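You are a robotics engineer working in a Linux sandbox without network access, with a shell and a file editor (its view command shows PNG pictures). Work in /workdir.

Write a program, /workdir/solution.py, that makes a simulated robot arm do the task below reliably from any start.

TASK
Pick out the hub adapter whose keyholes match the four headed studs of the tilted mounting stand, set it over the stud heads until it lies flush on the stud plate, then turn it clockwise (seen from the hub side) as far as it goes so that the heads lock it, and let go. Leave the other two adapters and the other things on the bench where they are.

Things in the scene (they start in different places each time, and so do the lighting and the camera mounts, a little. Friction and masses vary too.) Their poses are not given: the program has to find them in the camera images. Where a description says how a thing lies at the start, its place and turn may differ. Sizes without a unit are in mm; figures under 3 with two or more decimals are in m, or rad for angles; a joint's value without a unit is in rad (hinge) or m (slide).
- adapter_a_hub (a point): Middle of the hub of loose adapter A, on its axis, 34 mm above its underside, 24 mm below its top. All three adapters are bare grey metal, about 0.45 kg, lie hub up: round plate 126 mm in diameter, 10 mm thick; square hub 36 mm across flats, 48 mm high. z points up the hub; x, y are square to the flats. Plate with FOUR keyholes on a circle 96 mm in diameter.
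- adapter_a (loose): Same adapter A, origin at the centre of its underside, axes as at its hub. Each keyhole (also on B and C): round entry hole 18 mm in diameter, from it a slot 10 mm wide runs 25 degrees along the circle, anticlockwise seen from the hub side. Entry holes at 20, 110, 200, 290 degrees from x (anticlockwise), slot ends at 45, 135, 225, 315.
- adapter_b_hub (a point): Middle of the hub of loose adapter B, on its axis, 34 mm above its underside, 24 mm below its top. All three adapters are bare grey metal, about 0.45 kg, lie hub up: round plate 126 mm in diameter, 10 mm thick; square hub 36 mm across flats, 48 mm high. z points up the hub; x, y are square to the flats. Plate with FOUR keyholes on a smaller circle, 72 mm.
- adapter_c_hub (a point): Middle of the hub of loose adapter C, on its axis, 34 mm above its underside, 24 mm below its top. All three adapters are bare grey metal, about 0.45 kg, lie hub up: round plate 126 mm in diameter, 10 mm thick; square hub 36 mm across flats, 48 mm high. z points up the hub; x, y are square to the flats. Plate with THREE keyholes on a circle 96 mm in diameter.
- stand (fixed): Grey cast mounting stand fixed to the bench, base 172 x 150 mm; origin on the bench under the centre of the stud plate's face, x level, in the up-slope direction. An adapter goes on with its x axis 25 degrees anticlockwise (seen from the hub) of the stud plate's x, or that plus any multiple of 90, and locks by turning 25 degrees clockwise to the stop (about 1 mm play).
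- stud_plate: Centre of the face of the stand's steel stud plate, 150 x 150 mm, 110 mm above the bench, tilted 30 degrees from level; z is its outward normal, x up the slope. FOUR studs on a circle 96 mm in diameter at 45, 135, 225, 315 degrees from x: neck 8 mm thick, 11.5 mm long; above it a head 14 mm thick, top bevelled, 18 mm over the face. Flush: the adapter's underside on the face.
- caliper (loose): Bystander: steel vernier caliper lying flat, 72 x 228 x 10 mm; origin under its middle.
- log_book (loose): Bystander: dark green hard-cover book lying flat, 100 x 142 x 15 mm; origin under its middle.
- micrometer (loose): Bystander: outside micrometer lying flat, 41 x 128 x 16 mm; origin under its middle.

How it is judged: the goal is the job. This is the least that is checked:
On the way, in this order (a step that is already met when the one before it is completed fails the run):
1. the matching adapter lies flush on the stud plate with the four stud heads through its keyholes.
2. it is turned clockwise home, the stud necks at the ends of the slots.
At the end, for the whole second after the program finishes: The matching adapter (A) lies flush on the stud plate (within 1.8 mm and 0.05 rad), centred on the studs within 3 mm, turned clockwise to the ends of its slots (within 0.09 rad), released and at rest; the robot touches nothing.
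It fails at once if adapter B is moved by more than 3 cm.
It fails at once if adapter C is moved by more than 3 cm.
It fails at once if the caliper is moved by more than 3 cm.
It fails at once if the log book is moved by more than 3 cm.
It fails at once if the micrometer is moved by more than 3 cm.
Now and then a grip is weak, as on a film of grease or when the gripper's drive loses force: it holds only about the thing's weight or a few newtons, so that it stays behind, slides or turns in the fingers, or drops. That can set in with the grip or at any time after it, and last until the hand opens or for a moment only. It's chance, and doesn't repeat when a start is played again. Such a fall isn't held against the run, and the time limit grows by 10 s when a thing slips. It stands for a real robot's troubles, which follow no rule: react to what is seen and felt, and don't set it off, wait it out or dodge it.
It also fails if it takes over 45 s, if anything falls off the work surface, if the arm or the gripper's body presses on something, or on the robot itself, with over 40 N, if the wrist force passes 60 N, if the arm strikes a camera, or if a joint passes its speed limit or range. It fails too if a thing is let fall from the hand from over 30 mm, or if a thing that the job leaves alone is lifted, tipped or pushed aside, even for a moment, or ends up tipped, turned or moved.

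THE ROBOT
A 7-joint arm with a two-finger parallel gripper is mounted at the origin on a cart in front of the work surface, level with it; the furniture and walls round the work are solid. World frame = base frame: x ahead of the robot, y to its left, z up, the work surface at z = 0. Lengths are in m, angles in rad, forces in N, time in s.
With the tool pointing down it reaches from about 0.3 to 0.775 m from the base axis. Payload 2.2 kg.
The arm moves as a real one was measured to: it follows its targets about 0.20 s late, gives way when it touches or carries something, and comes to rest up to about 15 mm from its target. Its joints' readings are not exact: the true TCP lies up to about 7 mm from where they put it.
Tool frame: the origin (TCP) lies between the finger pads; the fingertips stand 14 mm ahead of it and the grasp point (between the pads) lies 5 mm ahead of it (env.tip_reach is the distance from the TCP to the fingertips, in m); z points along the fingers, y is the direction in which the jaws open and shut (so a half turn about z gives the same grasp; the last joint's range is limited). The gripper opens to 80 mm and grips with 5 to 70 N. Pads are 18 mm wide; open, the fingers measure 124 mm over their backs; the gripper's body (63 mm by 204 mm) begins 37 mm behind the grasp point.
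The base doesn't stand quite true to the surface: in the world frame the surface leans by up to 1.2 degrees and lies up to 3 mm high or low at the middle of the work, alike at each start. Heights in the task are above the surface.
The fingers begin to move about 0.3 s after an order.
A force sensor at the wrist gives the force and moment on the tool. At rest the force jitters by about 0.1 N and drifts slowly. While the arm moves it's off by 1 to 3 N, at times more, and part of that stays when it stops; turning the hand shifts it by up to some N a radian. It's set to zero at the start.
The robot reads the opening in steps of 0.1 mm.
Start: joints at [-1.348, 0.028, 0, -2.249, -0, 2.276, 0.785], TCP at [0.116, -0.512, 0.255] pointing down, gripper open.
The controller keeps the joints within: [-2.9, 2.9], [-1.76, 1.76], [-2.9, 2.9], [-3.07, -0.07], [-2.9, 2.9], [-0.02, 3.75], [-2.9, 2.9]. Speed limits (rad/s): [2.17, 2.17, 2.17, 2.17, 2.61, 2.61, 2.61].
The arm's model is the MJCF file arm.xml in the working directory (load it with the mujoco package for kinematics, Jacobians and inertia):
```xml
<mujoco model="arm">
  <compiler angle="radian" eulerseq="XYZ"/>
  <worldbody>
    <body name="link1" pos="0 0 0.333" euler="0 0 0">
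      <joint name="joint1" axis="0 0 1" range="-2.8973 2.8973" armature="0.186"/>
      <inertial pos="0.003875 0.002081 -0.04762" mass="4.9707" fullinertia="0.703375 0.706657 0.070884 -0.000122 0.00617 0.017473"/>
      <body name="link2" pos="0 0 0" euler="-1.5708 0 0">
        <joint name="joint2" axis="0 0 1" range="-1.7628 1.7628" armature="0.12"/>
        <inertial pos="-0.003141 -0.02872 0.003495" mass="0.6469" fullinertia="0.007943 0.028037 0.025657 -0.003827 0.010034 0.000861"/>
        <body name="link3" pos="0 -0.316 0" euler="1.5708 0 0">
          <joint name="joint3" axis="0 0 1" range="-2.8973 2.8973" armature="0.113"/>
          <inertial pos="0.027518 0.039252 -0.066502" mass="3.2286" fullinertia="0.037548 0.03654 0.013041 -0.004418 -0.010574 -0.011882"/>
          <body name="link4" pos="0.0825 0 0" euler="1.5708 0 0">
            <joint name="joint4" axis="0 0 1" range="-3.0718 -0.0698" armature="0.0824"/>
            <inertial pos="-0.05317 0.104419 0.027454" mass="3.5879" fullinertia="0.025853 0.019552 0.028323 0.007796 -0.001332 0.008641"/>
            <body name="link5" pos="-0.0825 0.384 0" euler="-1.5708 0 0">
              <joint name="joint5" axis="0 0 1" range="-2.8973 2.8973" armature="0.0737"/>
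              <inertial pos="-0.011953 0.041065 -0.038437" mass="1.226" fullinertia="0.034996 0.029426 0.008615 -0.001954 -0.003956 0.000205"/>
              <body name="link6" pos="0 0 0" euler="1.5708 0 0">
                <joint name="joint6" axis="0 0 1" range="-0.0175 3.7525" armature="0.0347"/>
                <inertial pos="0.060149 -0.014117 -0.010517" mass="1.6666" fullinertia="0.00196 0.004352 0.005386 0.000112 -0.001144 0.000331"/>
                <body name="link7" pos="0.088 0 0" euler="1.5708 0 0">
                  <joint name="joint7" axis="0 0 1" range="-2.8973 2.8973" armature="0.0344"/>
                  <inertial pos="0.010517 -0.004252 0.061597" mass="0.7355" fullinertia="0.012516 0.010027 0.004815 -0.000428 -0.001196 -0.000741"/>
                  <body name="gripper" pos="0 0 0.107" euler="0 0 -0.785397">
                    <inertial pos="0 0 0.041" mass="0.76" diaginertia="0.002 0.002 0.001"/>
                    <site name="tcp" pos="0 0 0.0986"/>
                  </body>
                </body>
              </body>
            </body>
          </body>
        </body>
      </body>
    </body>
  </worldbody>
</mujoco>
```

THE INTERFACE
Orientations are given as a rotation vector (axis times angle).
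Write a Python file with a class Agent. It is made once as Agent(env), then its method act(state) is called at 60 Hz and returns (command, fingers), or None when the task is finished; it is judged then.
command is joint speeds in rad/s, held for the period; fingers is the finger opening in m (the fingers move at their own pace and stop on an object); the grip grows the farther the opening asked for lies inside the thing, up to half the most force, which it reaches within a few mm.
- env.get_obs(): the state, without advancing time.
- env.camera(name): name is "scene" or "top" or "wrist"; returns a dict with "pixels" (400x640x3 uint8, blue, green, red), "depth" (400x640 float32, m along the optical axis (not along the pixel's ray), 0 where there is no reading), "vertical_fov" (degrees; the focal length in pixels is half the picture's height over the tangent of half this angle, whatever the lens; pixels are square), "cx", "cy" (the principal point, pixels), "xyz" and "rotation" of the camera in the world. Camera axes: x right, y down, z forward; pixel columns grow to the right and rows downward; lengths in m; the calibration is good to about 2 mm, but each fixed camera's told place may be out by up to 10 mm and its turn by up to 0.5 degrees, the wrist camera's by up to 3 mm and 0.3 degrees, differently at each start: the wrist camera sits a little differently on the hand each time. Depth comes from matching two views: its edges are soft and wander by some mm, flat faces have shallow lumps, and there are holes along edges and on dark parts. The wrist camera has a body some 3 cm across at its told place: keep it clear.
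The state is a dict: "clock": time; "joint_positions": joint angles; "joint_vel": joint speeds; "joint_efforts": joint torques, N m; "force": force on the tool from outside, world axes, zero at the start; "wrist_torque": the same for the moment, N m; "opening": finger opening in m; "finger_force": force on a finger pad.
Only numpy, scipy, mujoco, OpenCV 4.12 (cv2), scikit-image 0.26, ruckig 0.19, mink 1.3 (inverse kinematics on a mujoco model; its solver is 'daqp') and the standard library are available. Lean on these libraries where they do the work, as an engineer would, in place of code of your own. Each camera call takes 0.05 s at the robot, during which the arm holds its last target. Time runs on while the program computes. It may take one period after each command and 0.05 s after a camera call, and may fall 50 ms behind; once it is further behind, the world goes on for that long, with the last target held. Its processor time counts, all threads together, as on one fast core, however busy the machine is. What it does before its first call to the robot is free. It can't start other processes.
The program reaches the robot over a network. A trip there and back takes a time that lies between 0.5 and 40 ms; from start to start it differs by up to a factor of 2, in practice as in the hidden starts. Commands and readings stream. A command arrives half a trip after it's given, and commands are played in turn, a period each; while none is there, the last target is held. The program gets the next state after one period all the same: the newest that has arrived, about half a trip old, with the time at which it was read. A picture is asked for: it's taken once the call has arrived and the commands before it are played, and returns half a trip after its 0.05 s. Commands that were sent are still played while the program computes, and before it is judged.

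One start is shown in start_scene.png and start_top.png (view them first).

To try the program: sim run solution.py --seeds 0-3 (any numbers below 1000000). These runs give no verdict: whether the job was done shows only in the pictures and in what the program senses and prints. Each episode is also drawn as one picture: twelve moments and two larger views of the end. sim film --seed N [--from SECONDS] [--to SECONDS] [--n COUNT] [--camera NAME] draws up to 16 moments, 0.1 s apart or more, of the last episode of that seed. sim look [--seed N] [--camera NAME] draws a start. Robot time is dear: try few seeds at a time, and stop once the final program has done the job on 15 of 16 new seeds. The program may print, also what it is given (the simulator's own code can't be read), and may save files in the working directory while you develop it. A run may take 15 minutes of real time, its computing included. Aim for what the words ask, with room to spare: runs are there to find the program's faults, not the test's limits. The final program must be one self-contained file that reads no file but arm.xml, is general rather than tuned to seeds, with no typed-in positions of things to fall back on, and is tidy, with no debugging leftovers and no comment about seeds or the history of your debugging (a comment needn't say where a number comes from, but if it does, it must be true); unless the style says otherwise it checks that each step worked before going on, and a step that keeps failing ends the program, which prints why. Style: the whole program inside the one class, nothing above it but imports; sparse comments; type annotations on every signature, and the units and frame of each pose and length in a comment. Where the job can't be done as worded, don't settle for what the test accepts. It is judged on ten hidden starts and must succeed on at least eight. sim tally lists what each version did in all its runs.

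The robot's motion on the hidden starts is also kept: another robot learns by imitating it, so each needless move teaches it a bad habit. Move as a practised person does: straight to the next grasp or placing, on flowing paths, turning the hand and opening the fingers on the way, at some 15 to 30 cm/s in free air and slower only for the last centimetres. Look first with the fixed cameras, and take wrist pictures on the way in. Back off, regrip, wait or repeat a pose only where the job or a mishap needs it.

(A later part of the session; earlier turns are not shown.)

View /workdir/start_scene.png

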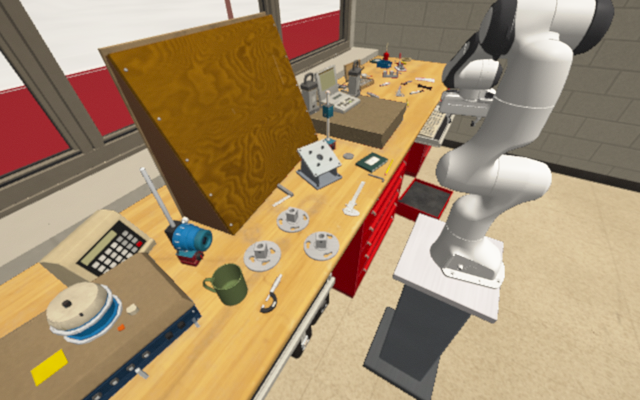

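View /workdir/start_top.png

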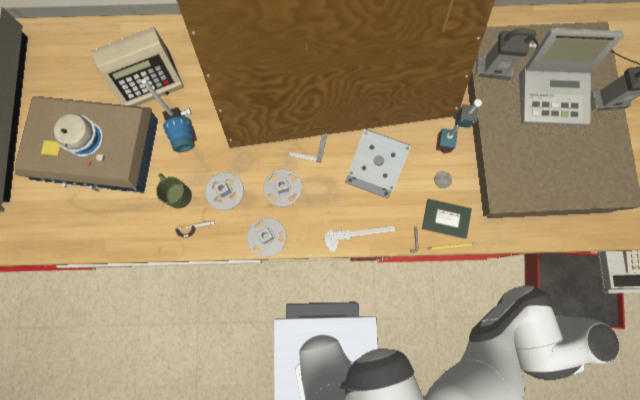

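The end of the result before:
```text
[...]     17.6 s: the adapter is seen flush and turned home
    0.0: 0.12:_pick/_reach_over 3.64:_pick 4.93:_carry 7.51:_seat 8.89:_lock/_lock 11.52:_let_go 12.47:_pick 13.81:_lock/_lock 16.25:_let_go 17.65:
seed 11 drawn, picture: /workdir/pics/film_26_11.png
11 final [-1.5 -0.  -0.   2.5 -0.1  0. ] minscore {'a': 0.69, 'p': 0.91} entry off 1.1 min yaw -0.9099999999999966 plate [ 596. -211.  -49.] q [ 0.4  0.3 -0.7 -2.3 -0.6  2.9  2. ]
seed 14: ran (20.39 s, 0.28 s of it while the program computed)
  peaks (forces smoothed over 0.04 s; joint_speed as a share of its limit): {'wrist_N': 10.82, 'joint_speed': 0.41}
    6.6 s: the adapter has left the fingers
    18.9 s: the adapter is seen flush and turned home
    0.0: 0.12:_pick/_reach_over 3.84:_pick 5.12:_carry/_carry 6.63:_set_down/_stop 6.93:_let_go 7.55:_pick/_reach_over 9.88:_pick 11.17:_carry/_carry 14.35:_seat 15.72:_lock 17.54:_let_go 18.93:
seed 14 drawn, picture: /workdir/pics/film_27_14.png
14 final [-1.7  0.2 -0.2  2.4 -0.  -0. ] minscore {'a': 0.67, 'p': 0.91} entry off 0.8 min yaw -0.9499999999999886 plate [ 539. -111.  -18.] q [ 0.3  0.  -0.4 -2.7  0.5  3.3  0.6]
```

View /workdir/pics/film_27_14.png

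```bash
cd /workdir; cat -n solution.py | sed -n 1,560p; awk 'length>120' solution.py | wc -l
```

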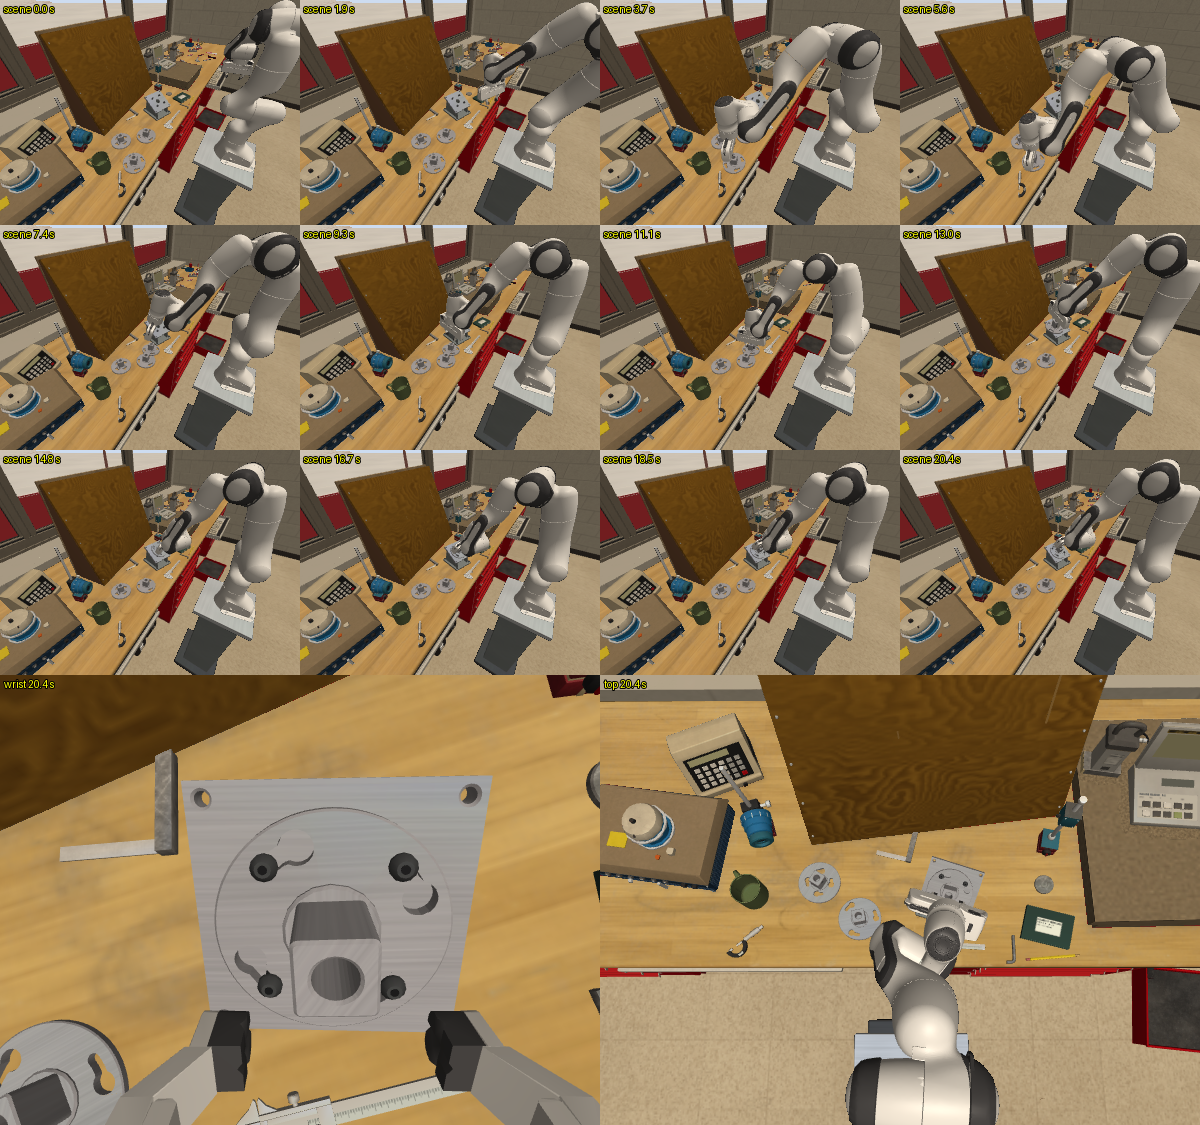

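```text
     1	from collections.abc import Callable, Generator
     2	from contextlib import suppress
     3	from typing import Any
     4	
     5	import cv2
     6	import mink
     7	import mujoco
     8	import numpy as np
     9	import ruckig
    10	from scipy import ndimage
    11	from scipy.spatial.transform import Rotation
    12	from skimage.feature import peak_local_max
    13	
    14	
    15	class Agent:
    16	    """Picks the matching hub adapter, sets it over the studs and turns it home.
    17	
    18	    Units are m, rad, s, N and N m. A pose is a 4x4 matrix, in the world frame unless a
    19	    comment names another. The adapter's frame is at the centre of its underside, the stud
    20	    plate's at the centre of its face and the hand's at the TCP.
    21	    """
    22	
    23	    class Mishap(RuntimeError):
    24	        """A step went wrong in a way that a fresh grip may mend."""
    25	
    26	    Steps = Generator[None, None, Any]  # yields once per control period
    27	    DT = 1 / 60  # s
    28	
    29	    # Adapter, m and rad in its own frame.
    30	    RIM, THICKNESS, HUB_HALF, HUB_TOP = 0.063, 0.010, 0.018, 0.058
    31	    BOLT_RADIUS, ENTRY_RADIUS, SLOT_RADIUS = 0.048, 0.009, 0.005
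    32	    ENTRY_ANGLE, LOCK_TURN = np.radians(20), np.radians(25)
    33	    # Stud plate, m and rad in its own frame; its height is above the bench.
    34	    PLATE_HALF, PLATE_HEIGHT, PLATE_TILT = 0.075, 0.110, np.radians(30)
    35	    HEAD_RADIUS, HEAD_BASE, HEAD_TOP = 0.007, 0.0115, 0.018
    36	
    37	    GRIP_HEIGHT = 0.037  # m, TCP above the adapter's underside
    38	    JAWS_OPEN, JAWS_SHUT = 0.060, 0.020  # m
    39	    HOVER = 0.065  # m, underside above the stud plate before setting down
    40	    PRESS = 10.0  # N, along the stud plate's normal
    41	    WEIGHT = 4.4  # N
    42	    MOST_FORCE = 32.0  # N, at the wrist
    43	    STOP_TORQUE = 0.6  # N m, about the stud plate's normal
    44	    FOUND = 0.45  # least share of a part's edges that a picture must bear out
    45	    FLIP = np.diag([1.0, -1.0, -1.0, 1.0])  # from z up to the fingers pointing down
    46	
    47	    # The arm's own servo, fitted to a recorded motion: springs and dampers at the joints
    48	    # and at the TCP (three shifts, three turns), and dry friction in the joints.
    49	    JOINT_K = np.array([46.0, 39.0, 57.0, 23.0, 34.0, 26.0, 12.0])
    50	    JOINT_D = np.array([6.8, 8.7, 7.7, 5.2, 3.8, 2.7, 1.6])
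    51	    TCP_K = np.repeat([280.0, 11.0], 3)
    52	    TCP_D = np.repeat([25.0, 1.5], 3)
    53	    FRICTION = np.array([0.73, 0.93, 0.63, 0.80, 0.87, 0.57, 0.40])
    54	    DELAY = 0.073  # s, from a command to the arm's answer
    55	
    56	    def __init__(self, env: Any) -> None:
    57	        self.env = env
    58	        self.model = mujoco.MjModel.from_xml_path("arm.xml")
    59	        self.data = mujoco.MjData(self.model)
    60	        self.arm = mink.Configuration(self.model)
    61	        self.reach = mink.FrameTask("tcp", "site", position_cost=1.0, orientation_cost=0.15)
    62	        self.posture = mink.PostureTask(self.model, cost=1.0)
    63	        self.limits = [mink.ConfigurationLimit(self.model, min_distance_from_limits=0.1)]
    64	        self.contour, self.contour_normal = self._adapter_contour()
    65	        self.jaws = self.JAWS_OPEN  # m
    66	        self.wrench = np.zeros(6)  # N and N m the hand exerts at the TCP, world axes
    67	        self.touching = False
    68	        self.resume = 0.0  # s, when the arm takes commands again after a picture
    69	        self.rough = True  # the adapter's pose is from a fixed camera only
    70	        self.held: np.ndarray | None = None  # adapter's pose in the hand's frame
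    71	        self.job: Agent.Steps | None = None
    72	
    73	    def act(self, state: dict[str, Any]) -> tuple[np.ndarray, float] | None:
    74	        self.state = state
    75	        self.now = state["clock"]
    76	        self.hand = self._kinematics(state["joint_positions"])[0]
    77	        if self.job is None:
    78	            self._start_servo()
    79	            self.job = self._job()
    80	        self.felt += 0.25 * (np.r_[state["force"], state["wrist_torque"]] - self.felt)
    81	        try:
    82	            next(self.job)
    83	        except StopIteration:
    84	            return None
    85	        except RuntimeError as reason:
    86	            print(f"Giving up: {reason}")
    87	            return None
    88	        return self._servo(), self.jaws
    89	
    90	    # The job
    91	
    92	    def _job(self) -> Steps:
    93	        adapter = self._survey()
    94	        yield
    95	        for _ in range(5):
    96	            try:
    97	                adapter = yield from self._pick(adapter)
    98	                if not self._on_studs(adapter):
    99	                    yield from self._carry(adapter)
   100	                    yield from self._seat()
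   101	                yield from self._lock()
   102	            except self.Mishap as mishap:
   103	                print(f"{self.now:.1f} s: {mishap}")
   104	                yield from self._set_down()
   105	            adapter = yield from self._let_go()
   106	            if self._locked(adapter):
   107	                print(f"{self.now:.1f} s: the adapter is seen flush and turned home")
   108	                return
   109	        raise RuntimeError("the adapter is still not locked after five grips")
   110	
   111	    def _survey(self) -> np.ndarray:
   112	        """Finds the stud plate and the obstacles from above; returns the adapter's pose."""
   113	        picture = self._picture("top")
   114	        points = self._cloud(picture)  # m, world
   115	        self.bench = self._bench_plane(points)
   116	        self.plate = self._find_plate(picture, points)
   117	        adapter = self._find_on_bench(picture, points)
   118	        if adapter is None or self.plate is None:
   119	            raise RuntimeError("the matching adapter or the stand is not in view")
   120	        points = points[::2, ::2]
   121	        apart = np.linalg.norm(points[..., :2] - adapter[:2, 3], axis=-1) > self.RIM
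   122	        self.obstacles = points[self._in_reach(points, 1.0) & apart & (self._height(points) > 0.025)]
   123	        self.spot = adapter  # where it lay, and may be put back
   124	        return adapter
   125	
   126	    def _pick(self, adapter: np.ndarray) -> Steps:
   127	        """Grips the hub; returns the adapter's pose."""
   128	        grip = max(self._grips(), key=lambda g: (adapter @ g)[:3, 0] @ self.goal[:3, 0])
   129	        offset = self._local(adapter @ grip, self.goal[:3, 3])  # m
   130	        if np.hypot(*offset[:2]) > 0.012:
   131	            grip = self._choose_grip(adapter)
   132	            adapter = yield from self._reach_over(adapter, grip)
   133	        adapter, found = self._track(self._picture("wrist"), self._adapter_edges, adapter, 0.004)
   134	        if found < self.FOUND:
   135	            raise self.Mishap("the adapter is not where it was seen")
   136	        height = max(-self._local(adapter @ grip, self.goal[:3, 3])[2], 0.0)  # m
   137	        self._move(adapter @ self._pose(z=height) @ grip, 0.05)
   138	        end = self._move(adapter @ grip, 0.10)
   139	        yield from self._until(end - 0.4)
   140	        self.jaws = self.JAWS_SHUT
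   141	        yield from self._until(end)
   142	        self.touching = True
   143	        yield from self._until(end + 0.8, lambda: self.state["finger_force"] > 20)
   144	        self._halt()
   145	        self.held = np.linalg.inv(self.hand) @ adapter
   146	        self._check_hold(self._picture("wrist"))
   147	        if abs(self.state["opening"] - 2 * self.HUB_HALF) > 0.002:
   148	            raise self.Mishap("the fingers did not close on the hub's flats")
   149	        return self.hand @ self.held
   150	
   151	    def _reach_over(self, adapter: np.ndarray, grip: np.ndarray) -> Steps:
   152	        """Flows in to just over the hub, looking on the way; returns the adapter's pose."""
   153	        far = np.linalg.norm(adapter[:2, 3] - self.goal[:2, 3]) > 0.08
   154	        above = adapter @ self._pose(z=0.15 if far else 0.08) @ grip
   155	        end = self._move(above, 0.30, joints=self._plan_joints(above))
   156	        yield from self._until(end - 0.6)
   157	        end = self._move(adapter @ self._pose(z=0.05) @ grip, 0.14)
   158	        if self.rough:
   159	            yield from self._wait(0.3)
   160	            picture = self._picture("wrist")
   161	            seen = self._find_on_bench(picture, self._cloud(picture, 4), adapter)
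   162	            if seen is None:
   163	                raise self.Mishap("the wrist camera does not see the adapter")
   164	            seen, _ = self._fit(picture, self._adapter_edges, self._nearest_quarter(seen, adapter), 0.01, 0.03, 0.004)
   165	            # The top camera's error is much the same for all that it saw.
   166	            self.plate[:3, 3] += seen[:3, 3] - adapter[:3, 3]
   167	            self.obstacles += seen[:3, 3] - adapter[:3, 3]
   168	            self.bench[2] += self._height(seen[:3, 3])
   169	            self.spot, self.rough, adapter = seen, False, seen
   170	            end = max(end, self._move(adapter @ self._pose(z=0.05) @ grip, 0.10))
   171	        yield from self._until(end - 0.55)
   172	        return adapter
   173	
   174	    def _carry(self, adapter: np.ndarray) -> Steps:
   175	        """Lifts the adapter and brings it over the studs, tilting it on the way."""
   176	        outward = self.plate[:3, 3] * [1, 1, 0]
   177	        self.entry_yaw = max(self.LOCK_TURN + np.arange(4) * np.pi / 2, key=lambda yaw: outward @ (
   178	            self.plate @ self._pose(yaw=yaw - self.LOCK_TURN / 2) @ np.linalg.inv(self.held))[:3, 0])
   179	        self.seated = self._plan_joints(self._entry(0.0))
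   180	        self.touching = False
   181	        self.wrench[2] = self.WEIGHT
   182	        hover = self._entry(self.HOVER)
   183	        rise = max(hover[2, 3] + 0.01 - self.goal[2, 3], 0.04)  # m
   184	        lifted = adapter @ self._pose(z=0.03) @ np.linalg.inv(self.held)
   185	        lifted[2, 3] = self.goal[2, 3] + rise
   186	        self._move(lifted, 0.18)
   187	        end = self._move_clear(hover, 0.25)
   188	        yield from self._wait(0.38)
   189	        if self._check_hold(self._picture("wrist")) > 0.002:
   190	            raise self.Mishap("the adapter slides in the fingers")
   191	        yield from self._until(end - 0.5)
   192	        yield from self._look_at_plate(0.012)
   193	        end = self._lower(self.HEAD_TOP + 0.010, 0.07)
   194	        yield from self._until(end - 0.45)
   195	
   196	    def _seat(self) -> Steps:
   197	        """Sets the adapter over the stud heads and presses it flush."""
   198	        normal = self.plate[:3, 2]
   199	
   200	        def blocked() -> bool:
   201	            return self.felt[:3] @ normal > 1.5 * self.PRESS
   202	
   203	        for _ in range(3):
   204	            yield from self._look_at_plate(0.004)
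   205	            self._lower(self.HEAD_TOP + 0.010, 0.04)
   206	            end = self._lower(0.0, 0.035)
   207	            yield from self._until(end - 0.3, blocked)
   208	            self.touching = True
   209	            self.wrench[:3] = [0, 0, self.WEIGHT] - self.PRESS * normal
   210	            yield from self._until(end, blocked)
   211	            for _ in range(2):
   212	                if blocked():
   213	                    self._halt()
   214	                    yield from self._wait(0.2)
   215	                yield from self._look_at_plate(0.003)
   216	                if self._flush(self.hand @ self.held):
   217	                    return
   218	                yield from self._until(self._lower(-0.002, 0.03), blocked)
   219	            print(f"{self.now:.1f} s: the adapter does not lie flush")
   220	            self._halt()
   221	            self.wrench[:3] = [0, 0, self.WEIGHT]
   222	            end = self._lower(self.HEAD_TOP + 0.010, 0.06)
   223	            yield from self._wait(0.4)
   224	            self.touching = False
   225	            yield from self._until(end)
   226	        raise self.Mishap("the adapter will not go over the studs")
   227	
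   228	    def _lock(self) -> Steps:
   229	        """Turns the adapter clockwise until the stop is felt."""
   230	        normal, adapter = self.plate[:3, 2], self.hand @ self.held
   231	        turned = self.LOCK_TURN - self._turn_left(adapter)  # rad
   232	        self.entry_yaw = self._yaw(adapter) + turned
   233	        self.seated = self.state["joint_positions"] - np.eye(7)[6] * turned
   234	        if np.linalg.norm(self._local(self.plate, adapter[:3, 3])) > 0.0025:  # it has slid down the slope
   235	            self.wrench[:3] = [0, 0, self.WEIGHT] - self.PRESS * normal
   236	            yield from self._until(self._twist(turned, 0.5))
   237	        rest = self.felt[3:] @ normal  # N m
   238	
   239	        def stopped() -> bool:
   240	            return self.felt[3:] @ normal - rest > self.STOP_TORQUE
   241	
   242	        for press in (self.PRESS, 2 * self.PRESS):
   243	            self.wrench[:3] = [0, 0, self.WEIGHT] - press * normal
   244	            end = self._twist(self.LOCK_TURN - 0.05, 0.5)
   245	            yield from self._until(end - 0.4, stopped)
   246	            end = self._twist(self.LOCK_TURN + 0.09, 0.15)
   247	            yield from self._until(end + 0.2, stopped)
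   248	            self._halt()
   249	            left = self._turn_left(self.hand @ self.held)
   250	            if left < 0.05:
   251	                return
   252	            print(f"{self.now:.1f} s: the turn jams {left:.2f} rad short")
   253	            yield from self._until(self._twist(max(self.LOCK_TURN - left - 0.08, 0.0), 0.4))
   254	        raise self.Mishap("the adapter will not turn home")
   255	
   256	    def _set_down(self) -> Steps:
   257	        """Stops, and if the adapter is still in the hand, rests it on the studs or the bench."""
   258	        try:
   259	            yield from self._stop()
   260	            if self.held is None:
   261	                return
   262	            with suppress(self.Mishap):
   263	                self._check_hold(self._picture("wrist"))
   264	            adapter = self.hand @ self.held
   265	            if self._on_studs(adapter):
   266	                return
   267	            down = self._nearest_quarter(self.spot, adapter) @ np.linalg.inv(self.held)
   268	            if np.linalg.norm(adapter[:2, 3] - self.spot[:2, 3]) > 0.03:
   269	                self.touching = False
   270	                self.wrench[:3] = [0, 0, self.WEIGHT]
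   271	                if self._height(adapter[:3, 3]) > self.PLATE_HEIGHT:
   272	                    yield from self._until(self._move(self.goal @ self._pose(z=-0.03), 0.15) - 0.3)
   273	                above = down.copy()
< truncated lines 274-325 >
...e_heights(picture, g, face)[0]) < 0.0025))
   326	            adapter, found = self._fit(picture, self._adapter_edges, guess, 0.008, 0.08, 0.008)
   327	        if found < self.FOUND:
   328	            raise self.Mishap("the adapter is not seen in the hand")
   329	        before, self.held = self.held, np.linalg.inv(hand) @ adapter
   330	        return float(np.linalg.norm(self.held[:3, 3] - before[:3, 3]))
   331	
   332	    def _look_at_plate(self, doubt: float) -> Steps:
   333	        """Measures adapter and stud plate in one picture; doubt (m) is the plate's likely error."""
   334	        for _ in range(4):
   335	            picture = self._picture("wrist")
   336	            self._check_hold(picture)
   337	            if self.held[2, 3] > self.GRIP_HEIGHT + 0.020 or self.held[2, 2] > -np.cos(0.3):
   338	                raise self.Mishap("the adapter has slipped too far in the fingers")
   339	            if self._find_plate_again(picture, doubt):
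   340	                return
   341	            yield from self._wait(0.25)
   342	        raise self.Mishap("the stud plate is not where it was seen")
   343	
   344	    def _entry(self, height: float, turn: float = 0.0) -> np.ndarray:
   345	        """Hand's pose with the adapter height (m) over the face, turned (rad) from its entry."""
   346	        return self.plate @ self._pose(z=height, yaw=self.entry_yaw - turn) @ np.linalg.inv(self.held)
   347	
   348	    def _lower(self, height: float, speed: float) -> float:
   349	        """Moves the adapter to height (m) over the face at speed (m/s); returns when it ends (s)."""
   350	        self.seated = self._solve(self._entry(0.0), self.seated, 0.003)
   351	        return self._move(self._entry(height), speed, joints=self._solve(self._entry(height), self.seated, 0.008))
   352	
   353	    def _twist(self, turn: float, spin: float) -> float:
   354	        """Turns the adapter to turn (rad) past its entry at spin (rad/s); returns when it ends (s)."""
   355	        goal = self._entry(0.0, turn)
   356	        return self._move(goal, 0.05, spin, self._solve(goal, self.seated + np.eye(7)[6] * turn, 0.005))
   357	
   358	    def _yaw(self, adapter: np.ndarray) -> float:
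   359	        """Anticlockwise angle (rad) from the stud plate's x axis to the adapter's."""
   360	        x, y, _ = adapter[:3, 0] @ self.plate[:3, :3]
   361	        return np.arctan2(y, x)
   362	
   363	    def _turn_left(self, adapter: np.ndarray) -> float:
   364	        """Clockwise turn (rad) that would bring the adapter home."""
   365	        return self._wrap(self._yaw(adapter), np.pi / 2)
   366	
   367	    def _on_studs(self, adapter: np.ndarray) -> bool:
   368	        """Whether the stud heads are through the keyholes."""
   369	        x, y, z = self._local(self.plate, adapter[:3, 3])  # m
   370	        return np.hypot(x, y) < 0.009 and abs(z) < 0.007 and adapter[:3, 2] @ self.plate[:3, 2] > np.cos(0.1)
   371	
   372	    def _flush(self, adapter: np.ndarray) -> bool:
   373	        """Whether the adapter lies low enough at every stud to pass under its head."""
   374	        rise = self._local(self.plate, adapter[:3, 3])[2]  # m
   375	        tilt = np.linalg.norm(np.cross(adapter[:3, 2], self.plate[:3, 2]))  # rad
   376	        return self._on_studs(adapter) and rise + tilt * self.BOLT_RADIUS < self.HEAD_BASE - self.THICKNESS
   377	
   378	    def _locked(self, adapter: np.ndarray) -> bool:
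   379	        centred = np.linalg.norm(self._local(self.plate, adapter[:3, 3])) < 0.003
   380	        return centred and self._flush(adapter) and abs(self._turn_left(adapter)) < 0.065
   381	
   382	    # Planning
   383	
   384	    def _grips(self) -> list[np.ndarray]:
   385	        """Hand's poses, in the adapter's frame, that put the pads on the hub's flats."""
   386	        return [self._pose(z=self.GRIP_HEIGHT, yaw=k * np.pi / 2) @ self.FLIP for k in range(4)]
   387	
   388	    def _choose_grip(self, adapter: np.ndarray) -> np.ndarray:
   389	        """Hand's pose in the adapter's frame: clear of obstacles, with the least turning."""
   390	        ahead = np.mean([np.arctan2(pose[1, 3], pose[0, 3]) for pose in (adapter, self.plate)])
   391	
   392	        def cost(grip: np.ndarray) -> float:
   393	            hand = adapter @ grip
   394	            turn = abs(self._wrap(np.arctan2(hand[1, 0], hand[0, 0]) - ahead + 0.2, 2 * np.pi))
   395	            return turn + 100 * max(0.0, 0.025 - self._hand_clearance(hand))
   396	
   397	        grip = min(self._grips(), key=cost)
   398	        if self._hand_clearance(adapter @ grip) < 0.002:
   399	            raise RuntimeError("there is no room for the hand at the adapter")
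   400	        return grip
   401	
   402	    def _hand_clearance(self, hand: np.ndarray) -> float:
   403	        """Gap (m) between the obstacles and the gripper's body, fingers and camera."""
   404	        points = self._local(hand, self.obstacles)
   405	        boxes = [([0, 0, -0.13], [0.032, 0.102, 0.098]),  # centre and half size, m, hand's frame
   406	                 ([0, 0, -0.01], [0.010, 0.055, 0.024]),
   407	                 (self.mount[:3, 3] - [0.01, 0, 0.02], [0.030, 0.020, 0.040])]
   408	        gaps = [np.linalg.norm(np.maximum(abs(points - mid) - half, 0), axis=1) for mid, half in boxes]
   409	        return float(np.partition(np.min(gaps, axis=0), 2)[2])
   410	
   411	    def _move_clear(self, goal: np.ndarray, speed: float) -> float:
   412	        """Starts towards goal as early in the lift as lets the adapter clear everything."""
   413	        start = self.hand @ self.held
   414	        points = self.obstacles[np.linalg.norm(self.obstacles[:, :2] - start[:2, 3], axis=1) < 0.3]
   415	        end = self._move(goal, speed, joints=self._solve(goal, self.seated, 0.02), after=0.3)
   416	        for _ in range(8):
   417	            gap = np.inf
   418	            for time in np.arange(0.1, 1.0, 0.1) + self.moves[-1]["start"]:
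   419	                local = self._local(self._reference(time)[0] @ self.held, points)
   420	                beside = np.maximum(np.hypot(local[:, 0], local[:, 1]) - self.RIM, 0)
   421	                gap = np.hypot(beside, np.maximum(-local[:, 2], 0)).min(initial=gap)
   422	            if gap > 0.03:
   423	                break
   424	            self.moves[-1]["start"] += 0.08
   425	            end += 0.08
   426	        return end
   427	
   428	    def _solve(self, goal: np.ndarray, near: np.ndarray, pull: float | np.ndarray,
   429	               start: np.ndarray | None = None, rounds: int = 8) -> np.ndarray:
   430	        """Joint angles (rad) for the hand's pose goal, drawn towards near by pull (m/rad)."""
   431	        self.arm.update(near if start is None else start)
   432	        self.reach.set_target(mink.SE3.from_matrix(goal))
   433	        self.posture.set_target(near)
   434	        self.posture.set_cost(pull)
   435	        for _ in range(rounds):
   436	            step = mink.solve_ik(self.arm, [self.reach, self.posture], 1.0, "daqp", limits=self.limits)
   437	            self.arm.integrate_inplace(step, 0.4 / max(abs(step).max(), 0.4))
   438	            if abs(step).max() < 1e-3:
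   439	                break
   440	        return self.arm.q
   441	
   442	    def _plan_joints(self, goal: np.ndarray) -> np.ndarray:
   443	        """Joint angles (rad) for goal that need little travel and keep clear of singular poses."""
   444	        bearing = np.arctan2(goal[1, 3], goal[0, 3])
   445	        spin = self._wrap(bearing - np.arctan2(goal[1, 0], goal[0, 0]) + np.pi / 4, 2 * np.pi)
   446	        upright = goal[2, 2] < -0.98
   447	        best, least = None, np.inf
   448	        for roll in [0.0] if upright else np.linspace(-1.2, 1.2, 9):
   449	            guess = np.array([bearing, 0.3, 0.0, -2.3, roll, 2.9, np.clip(spin - roll, -2.7, 2.7)])
   450	            joints = self._solve(goal, guess, np.array([1, 1, 1, 1, 50, 1, 1]) * 1e-3, rounds=12)
   451	            joints = self._solve(goal, joints, 0.003)
   452	            hand, jacobian = self._kinematics(joints)
   453	            if not np.allclose(hand, goal, atol=0.004):
   454	                continue
   455	            backing = self._solve(goal @ self._pose(z=-0.04), joints, 0.01, rounds=4) - joints
   456	            agility = np.linalg.svd(jacobian * np.repeat([1, 0.3], 3)[:, None], compute_uv=False)[-1]
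   457	            room = (self.model.jnt_range[:, 1] - [0, 0, 0, 0, 0, 0, self.LOCK_TURN] - joints).min()
   458	            cost = (np.linalg.norm(joints - self.goal_joints) + 0.05 / agility + 1.5 * np.linalg.norm(backing)
   459	                    + 20 * max(0.0, 0.25 - room))
   460	            if cost < least:
   461	                best, least = joints, cost
   462	        if best is None:
   463	            raise RuntimeError("a pose the job needs is out of reach")
   464	        return best
   465	
   466	    # Motion: the reference is a sum of overlapping straight moves, so corners are rounded
   467	    # and a correction joins the move under way.
   468	
   469	    def _move(self, goal: np.ndarray, speed: float, spin: float = 1.0,
   470	              joints: np.ndarray | None = None, after: float = 0.0) -> float:
   471	        """Adds a move of the hand to goal (speed m/s, spin rad/s); returns when it ends (s)."""
   472	        if joints is None:
   473	            joints = self._solve(goal, self.goal_joints, 0.004)
   474	        goal = self._kinematics(joints)[0]
   475	        shift = goal[:3, 3] - self.goal[:3, 3]
   476	        turn = Rotation.from_matrix(goal[:3, :3] @ self.goal[:3, :3].T).as_rotvec()
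   477	        rate = 1 / max(np.linalg.norm(shift) / speed, np.linalg.norm(turn) / spin,
   478	                       abs(joints - self.goal_joints).max() / 0.9, 0.08)
   479	        request, profile = ruckig.InputParameter(1), ruckig.Trajectory(1)
   480	        request.target_position = [1.0]
   481	        request.max_velocity, request.max_acceleration, request.max_jerk = [rate], [4 * rate], [20 * rate]
   482	        ruckig.Ruckig(1).calculate(request, profile)
   483	        start = max(self.now, self.resume) + self.DELAY + after
   484	        self.moves.append({"start": start, "profile": profile, "shift": shift, "turn": turn,
   485	                           "joints": joints - self.goal_joints})
   486	        self.goal, self.goal_joints = goal, joints
   487	        return start + profile.duration
   488	
   489	    def _reference(self, time: float) -> tuple[np.ndarray, np.ndarray]:
   490	        """Hand's pose and preferred joint angles (rad) at a time (s)."""
   491	        pose, joints = self.origin.copy(), self.origin_joints.copy()
   492	        for move in self.moves:
   493	            profile = move["profile"]
   494	            share = profile.at_time(min(max(time - move["start"], 0.0), profile.duration))[0][0]
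   495	            pose[:3, 3] += share * move["shift"]
   496	            pose[:3, :3] = cv2.Rodrigues(share * move["turn"])[0] @ pose[:3, :3]
   497	            joints += share * move["joints"]
   498	        return pose, joints
   499	
   500	    def _stop(self) -> Steps:
   501	        """Replaces all moves by a smooth stop, or gives way if the hand bears on something."""
   502	        if self.touching:
   503	            self._halt()
   504	            yield from self._wait(0.2)
   505	            return
   506	        start = self.now + self.DELAY
   507	        (pose, joints), (later, later_joints) = self._reference(start), self._reference(start + self.DT)
   508	        request, profile = ruckig.InputParameter(1), ruckig.Trajectory(1)
   509	        request.control_interface = ruckig.ControlInterface.Velocity
   510	        request.current_velocity, request.max_acceleration, request.max_jerk = [1 / self.DT], [400.0], [6000.0]
   511	        ruckig.Ruckig(1).calculate(request, profile)
   512	        self.origin, self.origin_joints = pose, joints
   513	        self.moves = [{"start": start, "profile": profile, "shift": later[:3, 3] - pose[:3, 3],
   514	                       "turn": Rotation.from_matrix(later[:3, :3] @ pose[:3, :3].T).as_rotvec(),
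   515	                       "joints": later_joints - joints}]
   516	        self.goal, self.goal_joints = self._reference(start + profile.duration)
   517	        yield from self._until(start + profile.duration)
   518	
   519	    def _halt(self) -> None:
   520	        """Drops all moves and rests the reference where the hand is."""
   521	        joints = self.state["joint_positions"]
   522	        self.moves: list[dict[str, Any]] = []
   523	        self.origin, self.goal = self.hand.copy(), self.hand.copy()
   524	        self.origin_joints, self.goal_joints = joints.copy(), joints.copy()
   525	        self.trail = [(self.now + self.DELAY - ticks * self.DT, joints.copy()) for ticks in (2, 1)]
   526	        self.speed = np.zeros(7)  # rad/s
   527	
   528	    def _start_servo(self) -> None:
   529	        self._halt()
   530	        self.target = self.state["joint_positions"].copy()  # rad
   531	        self.bias = np.zeros(7)  # N m
   532	        self.assist = np.zeros(7)  # N m
   533	        self.lead = np.zeros(7)  # rad
   534	        self.arrears = np.zeros(7)  # rad
   535	        self.command = np.zeros(7)  # rad/s
   536	        self.felt = np.zeros(6)  # N and N m, world axes
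   537	        self.last_tick = self.now - self.DT
   538	        self.mount = np.linalg.inv(self.hand) @ self._picture("wrist")["pose"]  # hand's frame
   539	
   540	    def _servo(self) -> np.ndarray:
   541	        """Joint speeds (rad/s) that lead the arm's springs so that it keeps to the reference."""
   542	        step = max(self.now - self.last_tick, self.DT)
   543	        self.last_tick = max(self.now, self.last_tick + self.DT)
   544	        pose, guide = self._reference(self.last_tick + self.DELAY)
   545	        before = self.trail[-1][1]
   546	        wanted = self._solve(pose, guide, 0.1, start=before, rounds=2)
   547	        change = 0.7 * ((wanted - before) / step - self.speed)
   548	        self.speed += change
   549	        self.trail = self.trail[-15:] + [(self.last_tick + self.DELAY, wanted)]
   550	        times, angles = map(np.array, zip(*self.trail))
   551	        due, just_before = (np.array([np.interp(self.now - ago, times, a) for a in angles.T]) for ago in (0, self.DT))
   552	        error = due - self.state["joint_positions"]
   553	        lag = (due - just_before) / self.DT - self.state["joint_vel"]
   554	
   555	        _, jacobian = self._kinematics(wanted)
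   556	        mujoco.mj_crb(self.model, self.data)
   557	        inertial = np.zeros(7)
   558	        mujoco.mj_mulM(self.model, self.data, inertial, 2 * change / (times[-1] - times[-3]))
   559	        stiffness = np.diag(self.JOINT_K) + jacobian.T * self.TCP_K @ jacobian
   560	        damping = np.diag(self.JOINT_D) + jacobian.T * self.TCP_D @ jacobian
1
```

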